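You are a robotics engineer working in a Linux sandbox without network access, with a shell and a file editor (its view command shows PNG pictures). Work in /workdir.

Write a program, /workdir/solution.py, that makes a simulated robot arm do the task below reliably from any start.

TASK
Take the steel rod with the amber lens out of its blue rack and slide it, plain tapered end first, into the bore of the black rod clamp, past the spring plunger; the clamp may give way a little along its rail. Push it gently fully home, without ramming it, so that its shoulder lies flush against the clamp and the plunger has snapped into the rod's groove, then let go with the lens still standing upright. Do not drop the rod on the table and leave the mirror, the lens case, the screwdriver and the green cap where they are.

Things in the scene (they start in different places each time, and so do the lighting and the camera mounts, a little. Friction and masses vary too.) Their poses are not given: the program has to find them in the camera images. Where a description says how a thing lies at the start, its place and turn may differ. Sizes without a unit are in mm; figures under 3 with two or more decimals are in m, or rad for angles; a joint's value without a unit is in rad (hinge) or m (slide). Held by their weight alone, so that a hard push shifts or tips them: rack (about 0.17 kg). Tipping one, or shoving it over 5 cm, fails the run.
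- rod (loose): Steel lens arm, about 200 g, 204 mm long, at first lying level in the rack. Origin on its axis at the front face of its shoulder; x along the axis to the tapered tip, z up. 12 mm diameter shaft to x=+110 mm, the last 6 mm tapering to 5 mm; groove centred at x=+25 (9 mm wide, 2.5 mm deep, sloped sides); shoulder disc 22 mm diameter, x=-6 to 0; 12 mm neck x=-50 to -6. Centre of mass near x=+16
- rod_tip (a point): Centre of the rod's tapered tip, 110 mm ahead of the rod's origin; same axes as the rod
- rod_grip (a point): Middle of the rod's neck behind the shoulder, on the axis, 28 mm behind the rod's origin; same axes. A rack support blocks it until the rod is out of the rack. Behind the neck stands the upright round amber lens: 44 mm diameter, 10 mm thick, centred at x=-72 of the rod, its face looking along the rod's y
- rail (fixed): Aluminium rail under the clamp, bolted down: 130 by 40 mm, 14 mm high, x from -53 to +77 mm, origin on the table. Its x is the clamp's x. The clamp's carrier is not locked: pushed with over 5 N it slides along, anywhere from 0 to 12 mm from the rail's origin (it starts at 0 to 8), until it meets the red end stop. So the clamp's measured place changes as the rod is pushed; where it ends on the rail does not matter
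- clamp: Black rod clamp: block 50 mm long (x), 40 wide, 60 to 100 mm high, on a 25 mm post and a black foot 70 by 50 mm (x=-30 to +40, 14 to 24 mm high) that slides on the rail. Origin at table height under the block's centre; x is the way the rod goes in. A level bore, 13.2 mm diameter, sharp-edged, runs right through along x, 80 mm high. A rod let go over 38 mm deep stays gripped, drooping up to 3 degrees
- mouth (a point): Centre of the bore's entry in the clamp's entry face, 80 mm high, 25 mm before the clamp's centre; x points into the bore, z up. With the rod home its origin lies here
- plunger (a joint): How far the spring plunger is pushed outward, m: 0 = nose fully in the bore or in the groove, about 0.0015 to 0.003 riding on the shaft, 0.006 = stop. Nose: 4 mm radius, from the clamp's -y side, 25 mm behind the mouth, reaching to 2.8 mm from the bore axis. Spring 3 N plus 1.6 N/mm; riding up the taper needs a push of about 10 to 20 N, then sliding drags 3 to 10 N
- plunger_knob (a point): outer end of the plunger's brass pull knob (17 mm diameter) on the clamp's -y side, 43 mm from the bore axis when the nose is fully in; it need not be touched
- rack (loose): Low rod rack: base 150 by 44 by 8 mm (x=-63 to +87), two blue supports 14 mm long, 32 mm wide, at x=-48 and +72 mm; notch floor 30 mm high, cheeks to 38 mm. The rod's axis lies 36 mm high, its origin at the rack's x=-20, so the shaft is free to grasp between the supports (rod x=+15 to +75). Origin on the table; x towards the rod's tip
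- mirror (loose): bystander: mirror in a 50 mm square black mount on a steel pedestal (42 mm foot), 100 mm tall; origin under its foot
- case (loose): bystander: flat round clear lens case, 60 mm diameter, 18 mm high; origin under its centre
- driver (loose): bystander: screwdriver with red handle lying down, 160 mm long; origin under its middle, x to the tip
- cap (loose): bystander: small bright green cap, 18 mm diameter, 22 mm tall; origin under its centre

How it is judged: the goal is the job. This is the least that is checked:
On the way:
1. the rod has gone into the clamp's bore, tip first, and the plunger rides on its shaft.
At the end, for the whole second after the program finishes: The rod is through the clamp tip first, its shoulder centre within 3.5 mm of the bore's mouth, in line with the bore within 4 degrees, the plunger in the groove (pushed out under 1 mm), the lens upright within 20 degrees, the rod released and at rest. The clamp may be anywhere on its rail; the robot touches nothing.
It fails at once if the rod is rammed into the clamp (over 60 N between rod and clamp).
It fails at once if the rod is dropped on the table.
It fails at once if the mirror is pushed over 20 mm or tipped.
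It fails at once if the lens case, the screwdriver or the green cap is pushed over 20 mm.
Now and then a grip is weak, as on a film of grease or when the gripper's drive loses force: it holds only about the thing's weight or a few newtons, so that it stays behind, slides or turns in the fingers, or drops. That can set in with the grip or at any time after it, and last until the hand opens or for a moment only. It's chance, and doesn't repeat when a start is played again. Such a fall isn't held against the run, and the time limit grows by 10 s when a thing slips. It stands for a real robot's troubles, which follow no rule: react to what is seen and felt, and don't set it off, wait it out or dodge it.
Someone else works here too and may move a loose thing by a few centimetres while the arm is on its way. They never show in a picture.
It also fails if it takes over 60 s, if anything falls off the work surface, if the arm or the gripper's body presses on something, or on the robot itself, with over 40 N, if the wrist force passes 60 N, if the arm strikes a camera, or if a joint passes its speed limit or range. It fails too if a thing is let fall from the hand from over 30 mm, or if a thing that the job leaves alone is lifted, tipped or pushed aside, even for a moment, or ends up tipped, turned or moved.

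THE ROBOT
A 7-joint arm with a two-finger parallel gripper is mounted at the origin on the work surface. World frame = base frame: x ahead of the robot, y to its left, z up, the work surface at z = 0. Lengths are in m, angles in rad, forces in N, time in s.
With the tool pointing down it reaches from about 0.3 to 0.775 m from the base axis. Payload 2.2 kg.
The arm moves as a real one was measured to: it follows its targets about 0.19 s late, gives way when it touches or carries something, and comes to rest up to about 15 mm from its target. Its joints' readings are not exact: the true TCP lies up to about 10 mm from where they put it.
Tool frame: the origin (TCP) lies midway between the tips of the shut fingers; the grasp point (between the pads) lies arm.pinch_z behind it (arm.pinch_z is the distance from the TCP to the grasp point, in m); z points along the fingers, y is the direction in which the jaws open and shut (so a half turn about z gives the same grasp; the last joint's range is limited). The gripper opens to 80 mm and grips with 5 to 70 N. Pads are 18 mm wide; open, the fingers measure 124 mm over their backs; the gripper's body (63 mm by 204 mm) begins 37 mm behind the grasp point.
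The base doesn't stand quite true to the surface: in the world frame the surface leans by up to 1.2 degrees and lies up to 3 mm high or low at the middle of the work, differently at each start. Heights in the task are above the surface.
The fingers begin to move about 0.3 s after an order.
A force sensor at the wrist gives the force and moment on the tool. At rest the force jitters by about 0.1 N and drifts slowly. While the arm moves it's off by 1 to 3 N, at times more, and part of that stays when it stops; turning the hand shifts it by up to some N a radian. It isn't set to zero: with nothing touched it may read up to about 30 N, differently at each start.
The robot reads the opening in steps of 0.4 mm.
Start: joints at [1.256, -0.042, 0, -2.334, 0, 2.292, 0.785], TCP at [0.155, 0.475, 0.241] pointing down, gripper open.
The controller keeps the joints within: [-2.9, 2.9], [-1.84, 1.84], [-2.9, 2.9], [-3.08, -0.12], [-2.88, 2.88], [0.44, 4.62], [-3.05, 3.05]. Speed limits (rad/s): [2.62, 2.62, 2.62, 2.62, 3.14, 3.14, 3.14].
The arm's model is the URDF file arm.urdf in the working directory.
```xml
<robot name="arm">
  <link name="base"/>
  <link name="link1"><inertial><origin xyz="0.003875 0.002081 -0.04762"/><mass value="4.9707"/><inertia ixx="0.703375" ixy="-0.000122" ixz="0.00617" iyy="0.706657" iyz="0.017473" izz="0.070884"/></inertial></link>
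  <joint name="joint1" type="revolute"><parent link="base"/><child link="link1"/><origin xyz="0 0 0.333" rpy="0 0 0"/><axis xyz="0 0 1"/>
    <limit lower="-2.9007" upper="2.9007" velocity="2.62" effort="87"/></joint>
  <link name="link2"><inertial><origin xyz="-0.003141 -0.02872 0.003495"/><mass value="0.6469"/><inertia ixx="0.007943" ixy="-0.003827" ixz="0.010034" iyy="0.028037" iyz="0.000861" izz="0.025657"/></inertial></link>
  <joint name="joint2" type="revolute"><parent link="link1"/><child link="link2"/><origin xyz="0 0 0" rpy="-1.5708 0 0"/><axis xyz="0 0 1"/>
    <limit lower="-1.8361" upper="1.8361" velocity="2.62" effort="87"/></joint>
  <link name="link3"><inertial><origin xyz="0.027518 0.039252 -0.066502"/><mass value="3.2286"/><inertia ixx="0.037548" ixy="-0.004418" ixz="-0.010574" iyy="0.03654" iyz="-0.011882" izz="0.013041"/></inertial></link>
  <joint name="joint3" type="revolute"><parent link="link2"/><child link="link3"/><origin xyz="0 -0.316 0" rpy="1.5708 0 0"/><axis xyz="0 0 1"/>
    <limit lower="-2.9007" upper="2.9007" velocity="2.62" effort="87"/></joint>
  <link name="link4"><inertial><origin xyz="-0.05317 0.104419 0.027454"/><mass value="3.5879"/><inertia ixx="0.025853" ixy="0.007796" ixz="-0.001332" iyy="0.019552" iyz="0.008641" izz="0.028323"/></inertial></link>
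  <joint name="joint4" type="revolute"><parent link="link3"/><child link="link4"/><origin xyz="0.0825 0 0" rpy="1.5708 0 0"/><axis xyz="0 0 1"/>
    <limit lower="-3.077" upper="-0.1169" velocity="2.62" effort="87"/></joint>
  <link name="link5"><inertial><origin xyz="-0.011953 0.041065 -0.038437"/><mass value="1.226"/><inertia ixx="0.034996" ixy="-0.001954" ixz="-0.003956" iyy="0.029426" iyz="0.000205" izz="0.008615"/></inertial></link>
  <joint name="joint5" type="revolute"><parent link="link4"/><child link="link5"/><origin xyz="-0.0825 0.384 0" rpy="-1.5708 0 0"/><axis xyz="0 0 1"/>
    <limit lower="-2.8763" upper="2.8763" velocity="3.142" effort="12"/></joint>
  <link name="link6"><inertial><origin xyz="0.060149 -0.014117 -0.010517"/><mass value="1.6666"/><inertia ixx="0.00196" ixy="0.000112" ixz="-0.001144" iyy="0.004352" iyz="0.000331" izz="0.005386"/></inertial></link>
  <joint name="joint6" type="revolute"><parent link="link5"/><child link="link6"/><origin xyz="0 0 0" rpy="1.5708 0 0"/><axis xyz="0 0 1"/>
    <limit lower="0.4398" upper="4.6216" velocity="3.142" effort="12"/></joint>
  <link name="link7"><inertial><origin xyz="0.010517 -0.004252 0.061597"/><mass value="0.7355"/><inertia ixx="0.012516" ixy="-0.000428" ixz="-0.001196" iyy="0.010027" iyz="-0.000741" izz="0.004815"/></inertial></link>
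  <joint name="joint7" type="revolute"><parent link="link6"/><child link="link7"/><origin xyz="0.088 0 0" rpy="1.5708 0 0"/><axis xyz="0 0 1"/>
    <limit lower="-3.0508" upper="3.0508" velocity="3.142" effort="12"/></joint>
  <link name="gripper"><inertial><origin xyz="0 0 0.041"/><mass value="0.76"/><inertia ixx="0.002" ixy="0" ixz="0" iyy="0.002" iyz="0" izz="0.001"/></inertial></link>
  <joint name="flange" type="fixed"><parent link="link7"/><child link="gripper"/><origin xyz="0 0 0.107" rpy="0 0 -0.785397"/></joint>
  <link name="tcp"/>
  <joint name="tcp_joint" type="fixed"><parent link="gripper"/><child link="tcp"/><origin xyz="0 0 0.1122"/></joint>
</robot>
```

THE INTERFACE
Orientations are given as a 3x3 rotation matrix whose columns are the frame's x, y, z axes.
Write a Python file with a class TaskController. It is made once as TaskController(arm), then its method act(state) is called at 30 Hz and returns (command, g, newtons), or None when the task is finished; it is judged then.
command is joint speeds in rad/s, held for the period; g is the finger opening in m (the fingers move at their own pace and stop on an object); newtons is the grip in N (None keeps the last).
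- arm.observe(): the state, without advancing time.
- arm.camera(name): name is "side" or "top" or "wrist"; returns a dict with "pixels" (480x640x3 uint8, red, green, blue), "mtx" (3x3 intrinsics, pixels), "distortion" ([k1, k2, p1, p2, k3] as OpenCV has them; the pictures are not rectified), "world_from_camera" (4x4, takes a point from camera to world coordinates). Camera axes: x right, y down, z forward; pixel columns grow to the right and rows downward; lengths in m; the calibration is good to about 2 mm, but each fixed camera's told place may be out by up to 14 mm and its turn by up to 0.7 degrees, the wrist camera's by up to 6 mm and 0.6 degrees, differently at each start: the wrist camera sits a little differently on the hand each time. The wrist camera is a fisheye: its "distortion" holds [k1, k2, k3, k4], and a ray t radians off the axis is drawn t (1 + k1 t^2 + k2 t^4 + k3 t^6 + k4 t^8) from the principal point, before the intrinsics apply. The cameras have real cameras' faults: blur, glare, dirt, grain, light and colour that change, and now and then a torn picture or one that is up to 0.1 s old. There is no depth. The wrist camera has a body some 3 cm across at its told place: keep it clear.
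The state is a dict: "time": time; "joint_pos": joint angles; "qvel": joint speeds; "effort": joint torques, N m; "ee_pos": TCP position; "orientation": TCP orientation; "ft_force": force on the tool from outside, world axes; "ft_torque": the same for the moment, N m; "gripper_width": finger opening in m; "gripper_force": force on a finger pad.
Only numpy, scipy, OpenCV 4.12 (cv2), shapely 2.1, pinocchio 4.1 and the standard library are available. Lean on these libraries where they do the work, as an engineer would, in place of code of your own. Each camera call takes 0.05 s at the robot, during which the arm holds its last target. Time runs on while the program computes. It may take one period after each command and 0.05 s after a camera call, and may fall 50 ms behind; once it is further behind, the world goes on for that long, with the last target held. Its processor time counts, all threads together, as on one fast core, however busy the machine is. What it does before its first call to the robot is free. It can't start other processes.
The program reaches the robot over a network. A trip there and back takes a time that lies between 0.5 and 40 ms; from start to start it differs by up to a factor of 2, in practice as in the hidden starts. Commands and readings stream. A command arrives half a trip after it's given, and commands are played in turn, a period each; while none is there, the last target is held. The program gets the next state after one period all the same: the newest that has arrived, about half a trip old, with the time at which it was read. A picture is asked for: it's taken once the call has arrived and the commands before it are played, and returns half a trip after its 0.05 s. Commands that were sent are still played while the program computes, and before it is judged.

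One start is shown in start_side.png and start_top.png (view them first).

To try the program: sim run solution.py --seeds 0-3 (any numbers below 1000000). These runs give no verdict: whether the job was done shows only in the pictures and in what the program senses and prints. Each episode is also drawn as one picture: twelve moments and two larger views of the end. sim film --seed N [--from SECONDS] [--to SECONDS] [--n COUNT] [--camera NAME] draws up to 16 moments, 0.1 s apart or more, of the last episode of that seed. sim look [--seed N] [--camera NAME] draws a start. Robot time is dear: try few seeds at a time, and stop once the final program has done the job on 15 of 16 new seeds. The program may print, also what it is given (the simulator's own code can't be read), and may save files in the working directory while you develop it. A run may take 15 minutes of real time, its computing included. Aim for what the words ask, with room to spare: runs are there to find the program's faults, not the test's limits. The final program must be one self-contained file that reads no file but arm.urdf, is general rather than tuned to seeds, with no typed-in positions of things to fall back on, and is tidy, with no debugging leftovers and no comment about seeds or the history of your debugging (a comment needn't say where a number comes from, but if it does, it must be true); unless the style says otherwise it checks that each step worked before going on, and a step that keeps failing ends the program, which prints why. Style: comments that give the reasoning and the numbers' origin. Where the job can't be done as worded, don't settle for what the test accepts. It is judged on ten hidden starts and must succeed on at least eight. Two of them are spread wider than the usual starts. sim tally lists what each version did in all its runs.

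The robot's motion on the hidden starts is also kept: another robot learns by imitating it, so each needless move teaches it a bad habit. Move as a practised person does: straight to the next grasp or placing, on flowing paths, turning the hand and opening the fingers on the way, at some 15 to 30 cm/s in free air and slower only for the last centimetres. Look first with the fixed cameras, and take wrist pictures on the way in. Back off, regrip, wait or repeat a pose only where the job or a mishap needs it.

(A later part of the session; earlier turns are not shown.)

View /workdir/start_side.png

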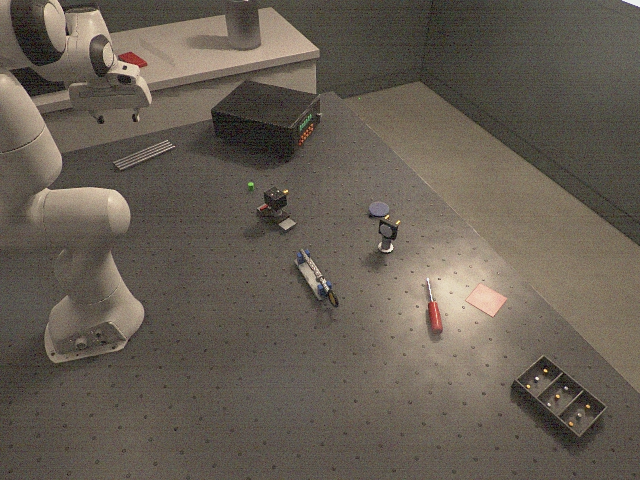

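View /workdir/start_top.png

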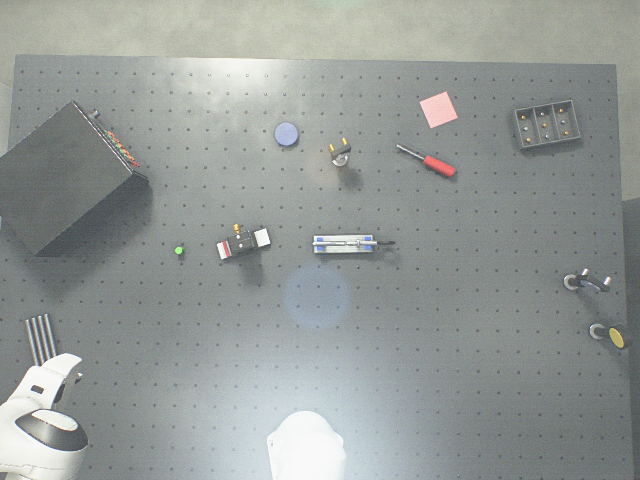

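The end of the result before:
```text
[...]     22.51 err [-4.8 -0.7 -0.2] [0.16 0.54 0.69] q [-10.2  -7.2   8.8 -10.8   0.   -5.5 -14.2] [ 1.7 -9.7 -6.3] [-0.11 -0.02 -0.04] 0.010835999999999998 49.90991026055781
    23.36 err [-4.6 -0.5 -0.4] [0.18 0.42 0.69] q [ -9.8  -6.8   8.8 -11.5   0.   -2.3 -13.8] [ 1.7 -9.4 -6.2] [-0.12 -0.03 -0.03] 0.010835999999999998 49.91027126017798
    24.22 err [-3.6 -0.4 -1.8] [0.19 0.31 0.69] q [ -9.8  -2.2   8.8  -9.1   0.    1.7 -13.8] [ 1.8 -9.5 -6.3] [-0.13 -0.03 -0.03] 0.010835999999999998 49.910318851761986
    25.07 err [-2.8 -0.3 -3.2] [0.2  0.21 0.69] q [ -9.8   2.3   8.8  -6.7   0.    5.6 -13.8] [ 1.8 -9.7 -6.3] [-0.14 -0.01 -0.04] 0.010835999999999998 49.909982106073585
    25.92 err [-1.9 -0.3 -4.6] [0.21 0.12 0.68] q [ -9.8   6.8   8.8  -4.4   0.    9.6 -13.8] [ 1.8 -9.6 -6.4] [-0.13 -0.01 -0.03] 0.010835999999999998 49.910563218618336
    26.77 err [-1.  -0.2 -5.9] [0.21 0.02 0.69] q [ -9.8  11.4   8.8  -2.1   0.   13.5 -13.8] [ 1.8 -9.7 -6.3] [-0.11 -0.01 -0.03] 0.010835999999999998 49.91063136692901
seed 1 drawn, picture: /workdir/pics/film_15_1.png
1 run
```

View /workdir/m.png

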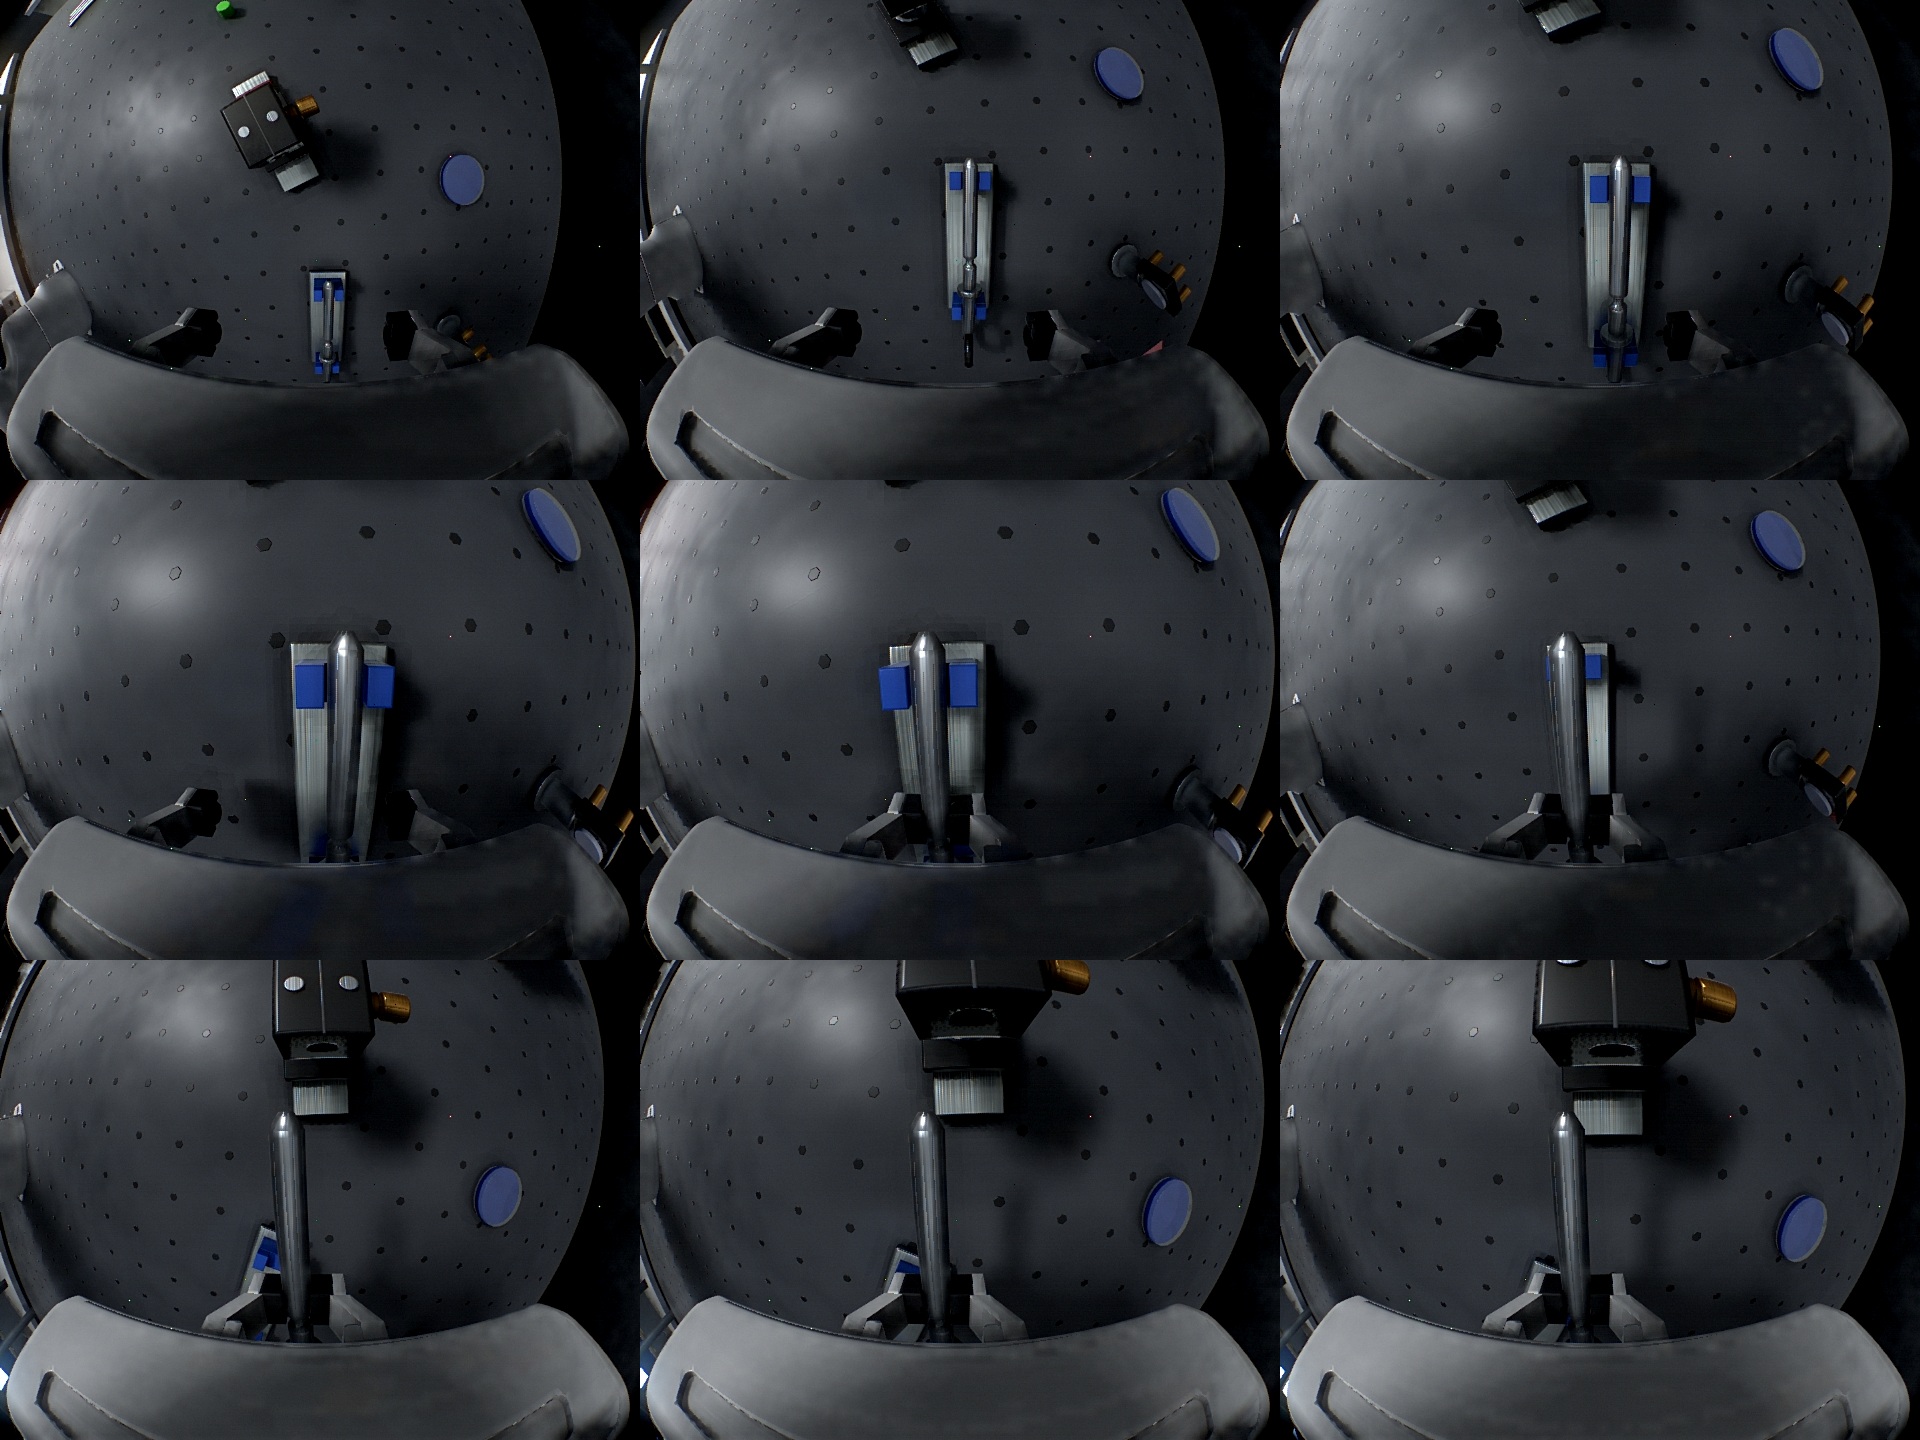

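```bash
cd /workdir; python - <<'E'
import cv2,numpy as np,pickle
np.set_printoptions(precision=4,suppress=True,linewidth=170)
l,p=pickle.load(open('d/p1.pkl','rb'))
def cr(i,x,y,w=240,h=180): return cv2.resize(((p[i]['pixels'][y:y+h,x:x+w,::-1]/255.)**.55*255).astype('u1'),(960,720),interpolation=cv2.INTER_CUBIC)
cv2.imwrite('m.png',np.vstack([np.hstack([cr(0,160,40),cr(2,200,150,320,240)]),np.hstack([cr(9,230,0),cr(9,180,260)])]))
st=p[0]['st'];T=np.eye(4);T[:3,:3]=st['orientation'];T[:3,3]=st['ee_pos'];print(np.linalg.inv(T)@p[0]['world_from_camera'])
t=np.array([a['time'] for a in l]);q=np.array([a['joint_pos'] for a in l]);qt=np.array([a['qt'] for a in l]);v=np.array([a['qvel'] for a in l]);F=np.array([a['ft_force'] for a in l])
print(np.unique(np.diff(t).round(3),return_counts=True)); print(q[90:104].std(0)*1e3,v[90:104].std(0),F[90:104].std(0),np.array([a['ft_torque'] for a in l])[90:104].std(0))
E
cat > plot.py <<'E'
import cv2,numpy as np
C=[(0,0,220),(0,150,0),(220,0,0),(0,0,0),(200,0,200),(0,160,200),(150,150,0)]
def plot(t,rows,fn='p.png',W=1800,H=200):
    o=[]
    for name,Y in rows:
        Y=np.array(Y).reshape(len(t),-1);im=np.full((H,W,3),255,'u1');lo,hi=np.nanmin(Y),np.nanmax(Y)+1e-9
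        fx=lambda a:(60+(a-t[0])/(t[-1]-t[0])*(W-70));fy=lambda a:(H-10-(a-lo)/(hi-lo)*(H-20))
        for s in range(int(t[0])+1,int(t[-1])+1): cv2.line(im,(int(fx(s)),0),(int(fx(s)),H),(225,)*3);cv2.putText(im,str(s),(int(fx(s)),H-2),0,.4,(0,0,0))
        for a in np.linspace(lo,hi,5): cv2.line(im,(60,int(fy(a))),(W,int(fy(a))),(230,)*3);cv2.putText(im,'%.3g'%a,(0,int(fy(a))+4),0,.45,(0,0,0))
        if lo<0<hi: cv2.line(im,(60,int(fy(0))),(W,int(fy(0))),(130,)*3)
        for k in range(Y.shape[1]): cv2.polylines(im,[np.c_[fx(t),fy(np.nan_to_num(Y[:,k]))].astype('i4')],0,C[k],1,cv2.LINE_AA)
        cv2.putText(im,name,(70,18),0,.6,(0,0,0));im[-1]=0;o.append(im)
    cv2.imwrite(fn,np.vstack(o))
E
python - <<'E'
import pickle,numpy as np
from plot import plot
l,p=pickle.load(open('d/p1.pkl','rb'))
g=lambda k:np.array([a[k] for a in l])
t,q,qt,v=g('time'),g('joint_pos'),g('qt'),g('qvel')
plot(t,[(f'j{j+1}: qt-q, .19v, diff',np.c_[(qt-q)[:,j],.19*v[:,j],(qt-q-.19*v)[:,j]]*1e3) for j in range(7)]+[('F',g('ft_force')-g('ft_force')[0])])
E
```

View /workdir/m.png

View /workdir/p.png

```text
[[-0.0009 -0.9466 -0.3224  0.0688]
 [ 1.     -0.0008 -0.0005  0.0056]
 [ 0.0002 -0.3224  0.9466 -0.0915]
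 [ 0.      0.      0.      1.    ]]
(array([0.033, 0.083, 0.092]), array([759,  15,   2]))
[0.0059 0.011  0.0106 0.0069 0.0113 0.0098 0.0087] [0.0009 0.001  0.0013 0.0013 0.0014 0.0008 0.001 ] [0.0731 0.0417 0.0624] [0.0073 0.0073 0.0096]
```

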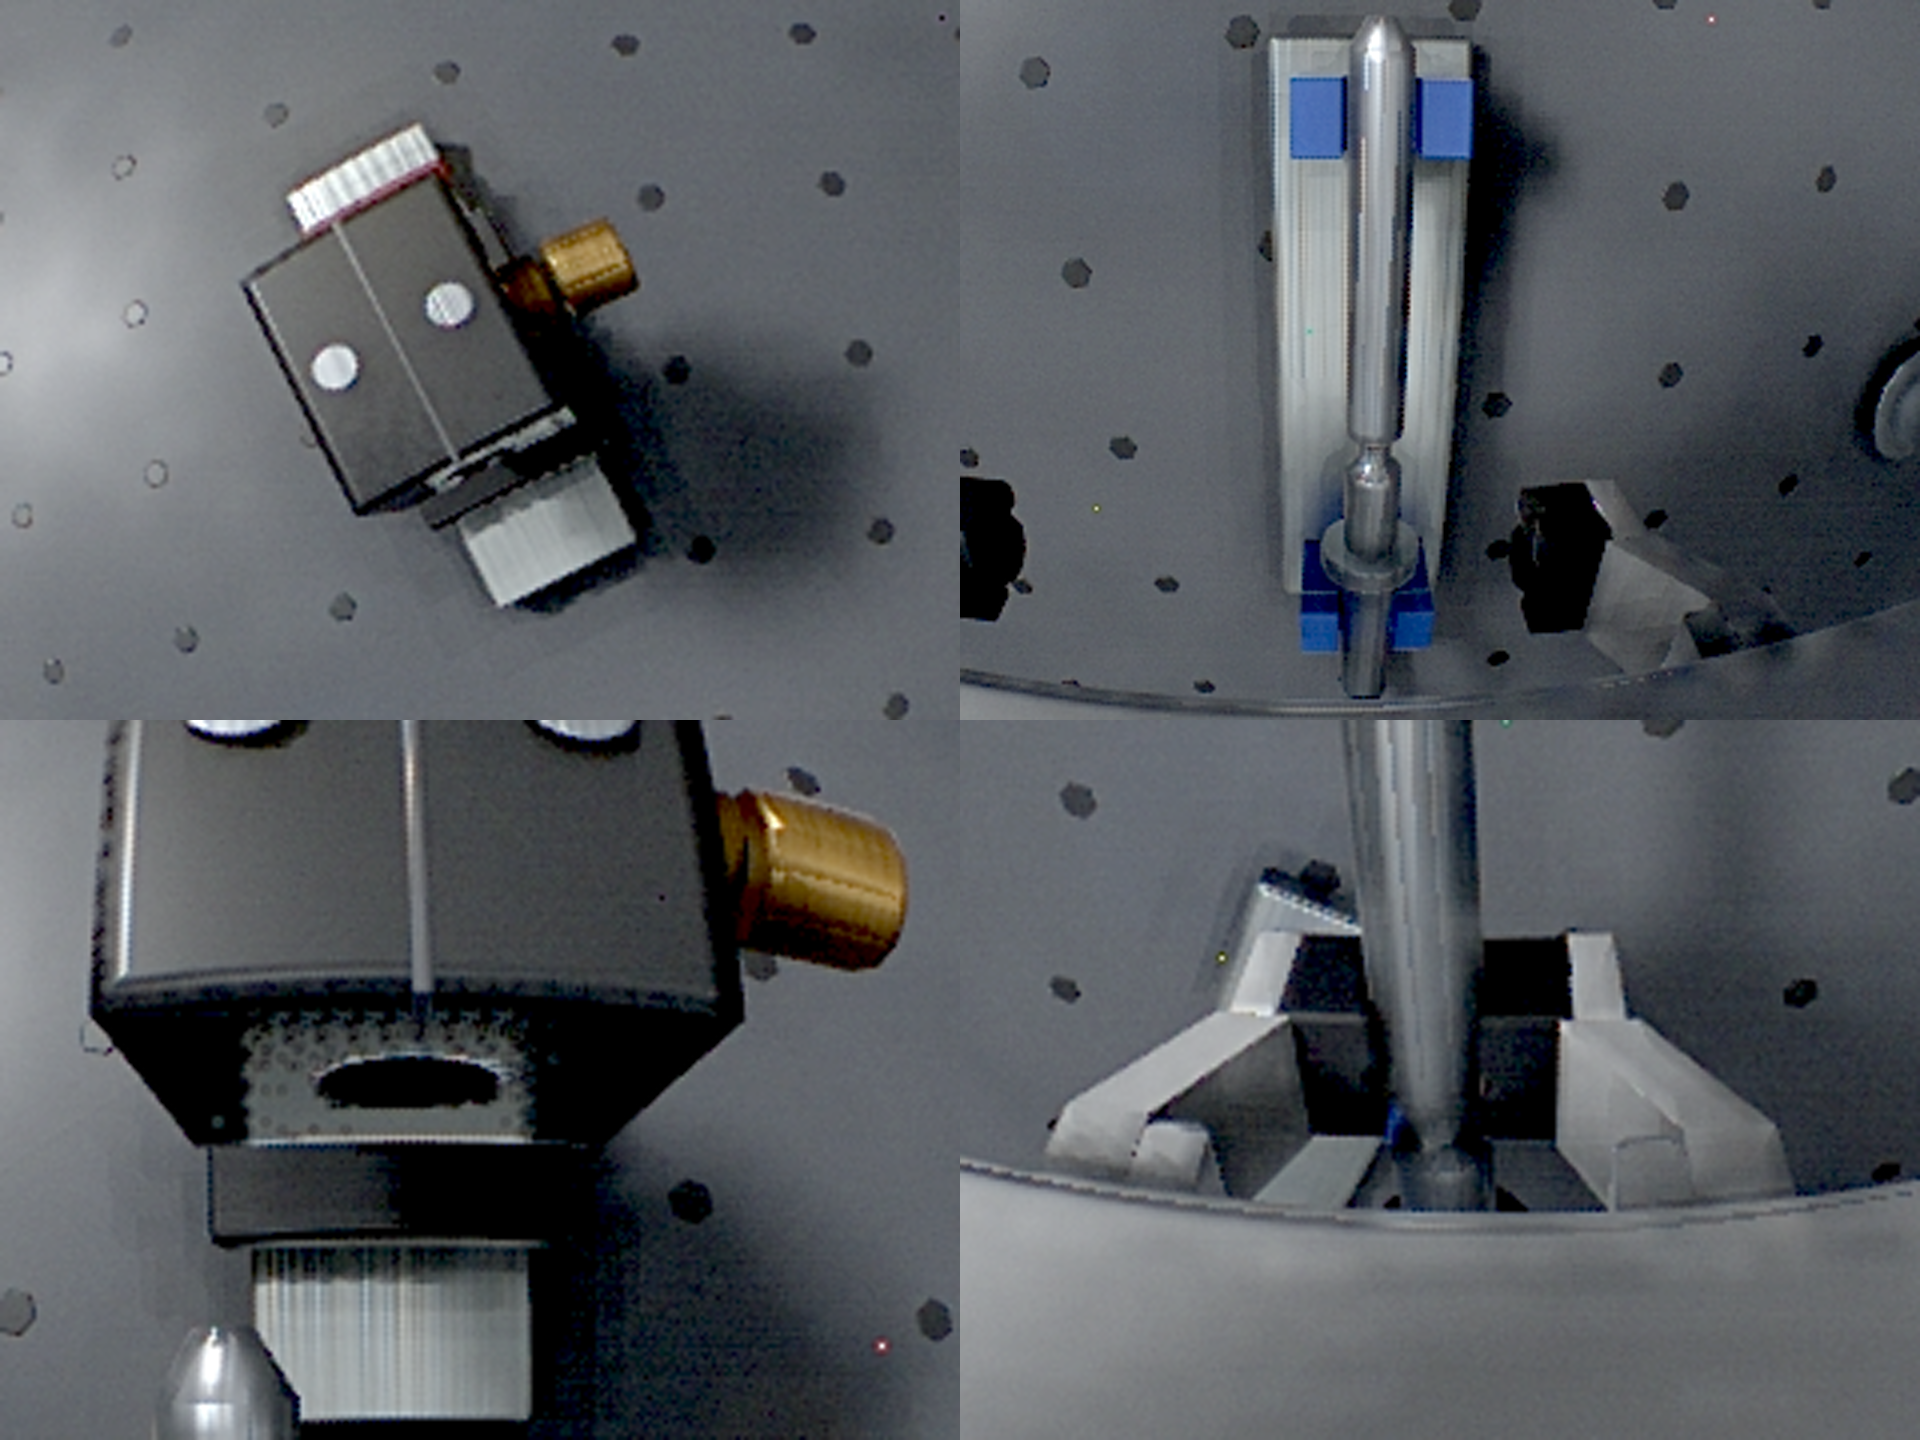

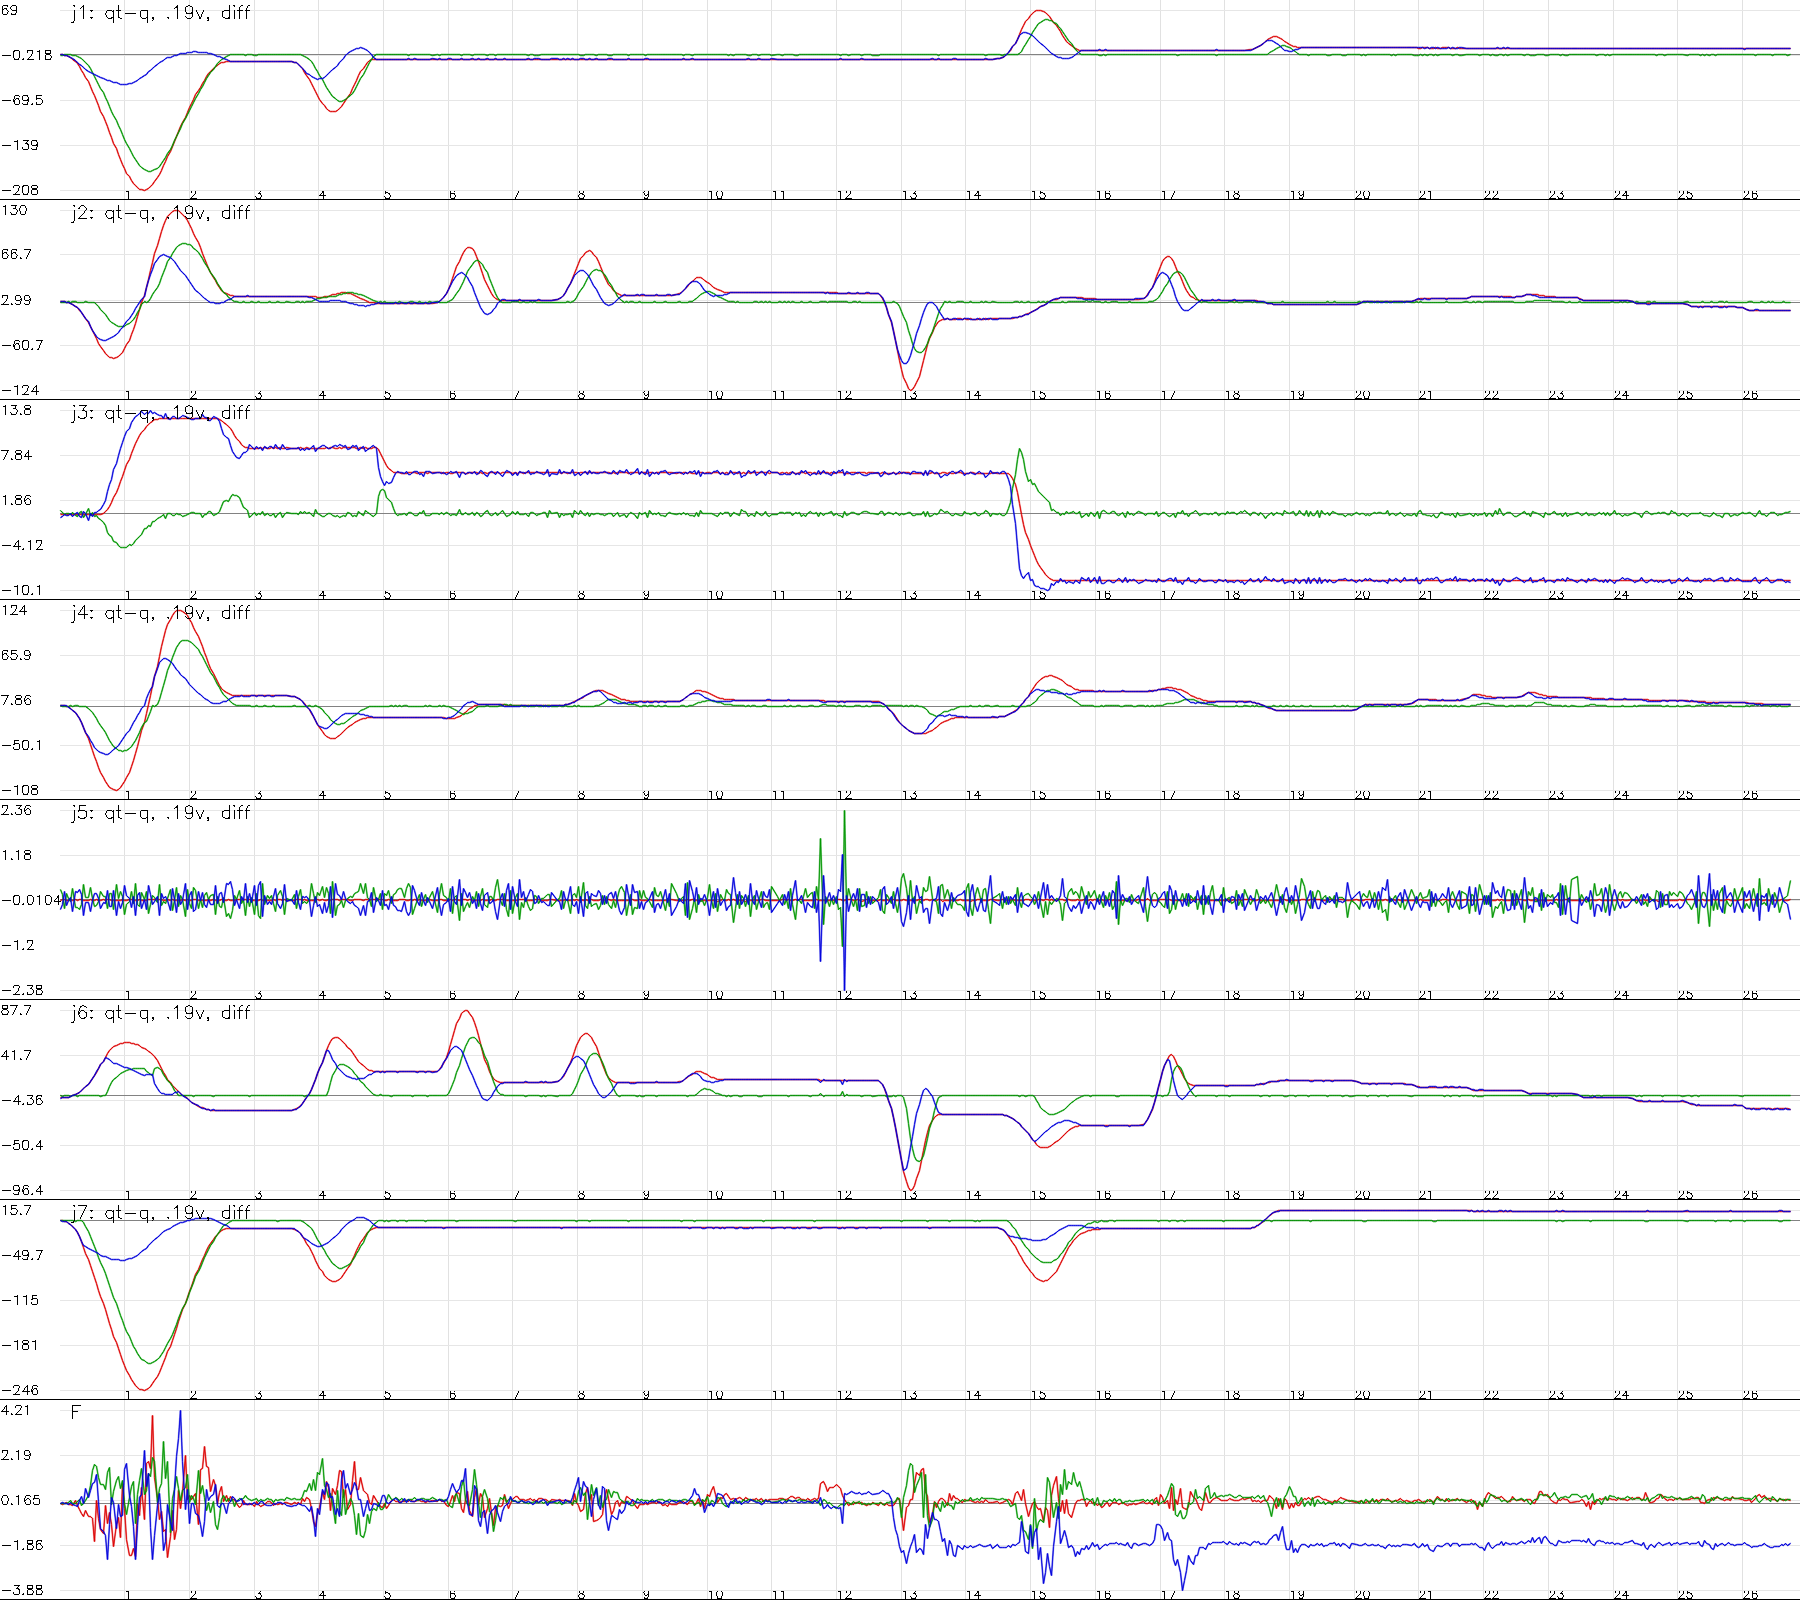

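```bash
cd /workdir; cat > ident.py <<'E'
import pickle,numpy as np,pinocchio as pin
from plot import plot
np.set_printoptions(precision=3,suppress=True,linewidth=170)
l,p=pickle.load(open('d/p1.pkl','rb'))
g=lambda k:np.array([a[k] for a in l])
t,q,qt,v,ef=g('time'),g('joint_pos'),g('qt'),g('qvel'),g('effort')
m=pin.buildModelFromUrdf('arm.urdf');d=m.createData()
G=np.array([pin.computeGeneralizedGravity(m,d,x).copy() for x in q]); acc=np.gradient(v,t,axis=0)
I=np.array([pin.rnea(m,d,*x).copy() for x in zip(q,v,acc)])-G
for fr in ('gripper','tcp'):
 J=np.array([pin.computeFrameJacobian(m,d,x,m.getFrameId(fr),pin.LOCAL_WORLD_ALIGNED).copy() for x in q])
 for dl in (.02,.035,.05,.065,.08,.1):
  e=np.array([np.interp(t-dl,t,qt[:,j]) for j in range(7)]).T-q
  A=[]
  for k in range(len(t)):
    L=J[k,:3].T@J[k,:3];R=J[k,3:].T@J[k,3:]
    A.append(np.c_[np.diag(e[k]),-np.diag(v[k]),L@e[k],R@e[k],-L@v[k],-R@v[k],np.eye(7)])
  A=np.array(A);x=np.linalg.lstsq(A.reshape(-1,25),(ef-G).ravel())[0];print(fr,dl,(A@x-ef+G).std(0),x[:7],x[7:14],x[14:18])
  if dl==.05 and fr=='gripper': P=A@x
plot(t,[(f'j{j+1}',np.c_[(ef-G)[:,j],I[:,j],P[:,j],v[:,j]]) for j in range(7)])
E
python ident.py
```

View /workdir/p.png

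```text
gripper 0.02 [0.176 0.318 0.123 0.3   0.071 0.144 0.104] [21.061 23.535 61.618 24.465 -5.911 23.018 11.539] [ 5.622  5.115 22.877  6.561 -1.244  3.009  2.319] [242.893   8.241  31.893   1.244]
gripper 0.035 [0.153 0.269 0.113 0.25  0.064 0.121 0.088] [ 24.372  24.743  60.429  25.881 -23.892  23.66   11.737] [ 5.852  5.602 20.086  6.785 -1.658  2.949  2.198] [271.077   9.5    33.703   1.461]
gripper 0.05 [0.13  0.218 0.104 0.199 0.057 0.098 0.074] [ 27.515  26.014  59.101  26.849 -40.65   24.109  11.578] [ 5.942  6.081 17.028  6.821 -2.066  2.798  2.008] [300.847  10.914  34.937   1.666]
gripper 0.065 [0.106 0.161 0.096 0.144 0.05  0.076 0.06 ] [ 30.943  27.069  57.434  27.299 -57.124  24.336  11.049] [ 5.953  6.553 12.794  6.702 -2.528  2.576  1.763] [334.949  12.625  36.08    1.898]
gripper 0.08 [0.091 0.106 0.094 0.094 0.046 0.06  0.052] [ 33.845  28.132  55.718  27.189 -70.688  24.35   10.215] [ 5.775  6.976  8.307  6.389 -2.924  2.267  1.486] [368.45   14.375  36.129   2.077]
gripper 0.1 [0.107 0.067 0.105 0.065 0.047 0.05  0.049] [ 37.376  29.134  53.131  26.132 -83.481  24.039   8.67 ] [ 5.314  7.473  0.3    5.741 -3.419  1.76   1.098] [415.16   16.916  35.109   2.28 ]
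tcp 0.02 [0.148 0.323 0.107 0.338 0.126 0.149 0.119] [ 25.492  31.228  59.971  20.107 718.177  23.737  14.579] [ 6.332  6.106 13.924  5.811 -1.91   3.481  2.865] [215.085   3.64   27.914   0.281]
tcp 0.035 [0.125 0.276 0.102 0.296 0.121 0.136 0.104] [ 28.762  33.588  58.949  21.239 680.192  24.462  15.442] [ 6.497  6.704 11.157  6.042 -2.111  3.433  2.821] [238.51    4.126  29.323   0.388]
tcp 0.05 [0.105 0.226 0.1   0.255 0.116 0.128 0.091] [ 31.744  36.125  57.823  21.973 640.94   25.002  16.01 ] [ 6.503  7.282  8.195  6.108 -2.309  3.29   2.698] [262.839   4.706  30.184   0.495]
tcp 0.065 [0.094 0.17  0.102 0.215 0.11  0.126 0.077] [ 34.838  38.688  56.427  22.23  592.869  25.34   16.347] [ 6.413  7.862  4.234  6.038 -2.527  3.076  2.52 ] [290.032   5.441  30.883   0.622]
tcp 0.08 [0.1   0.117 0.109 0.185 0.103 0.131 0.066] [ 37.299  41.272  55.007  22.023 546.213  25.464  16.382] [ 6.13   8.349  0.149  5.803 -2.708  2.767  2.286] [316.178   6.219  30.622   0.726]
tcp 0.1 [0.143 0.077 0.132 0.168 0.094 0.146 0.055] [ 40.009  44.437  52.899  20.986 475.843  25.31   16.092] [ 5.529  8.88  -6.873  5.296 -2.907  2.254  1.928] [351.402   7.37   29.292   0.854]
```

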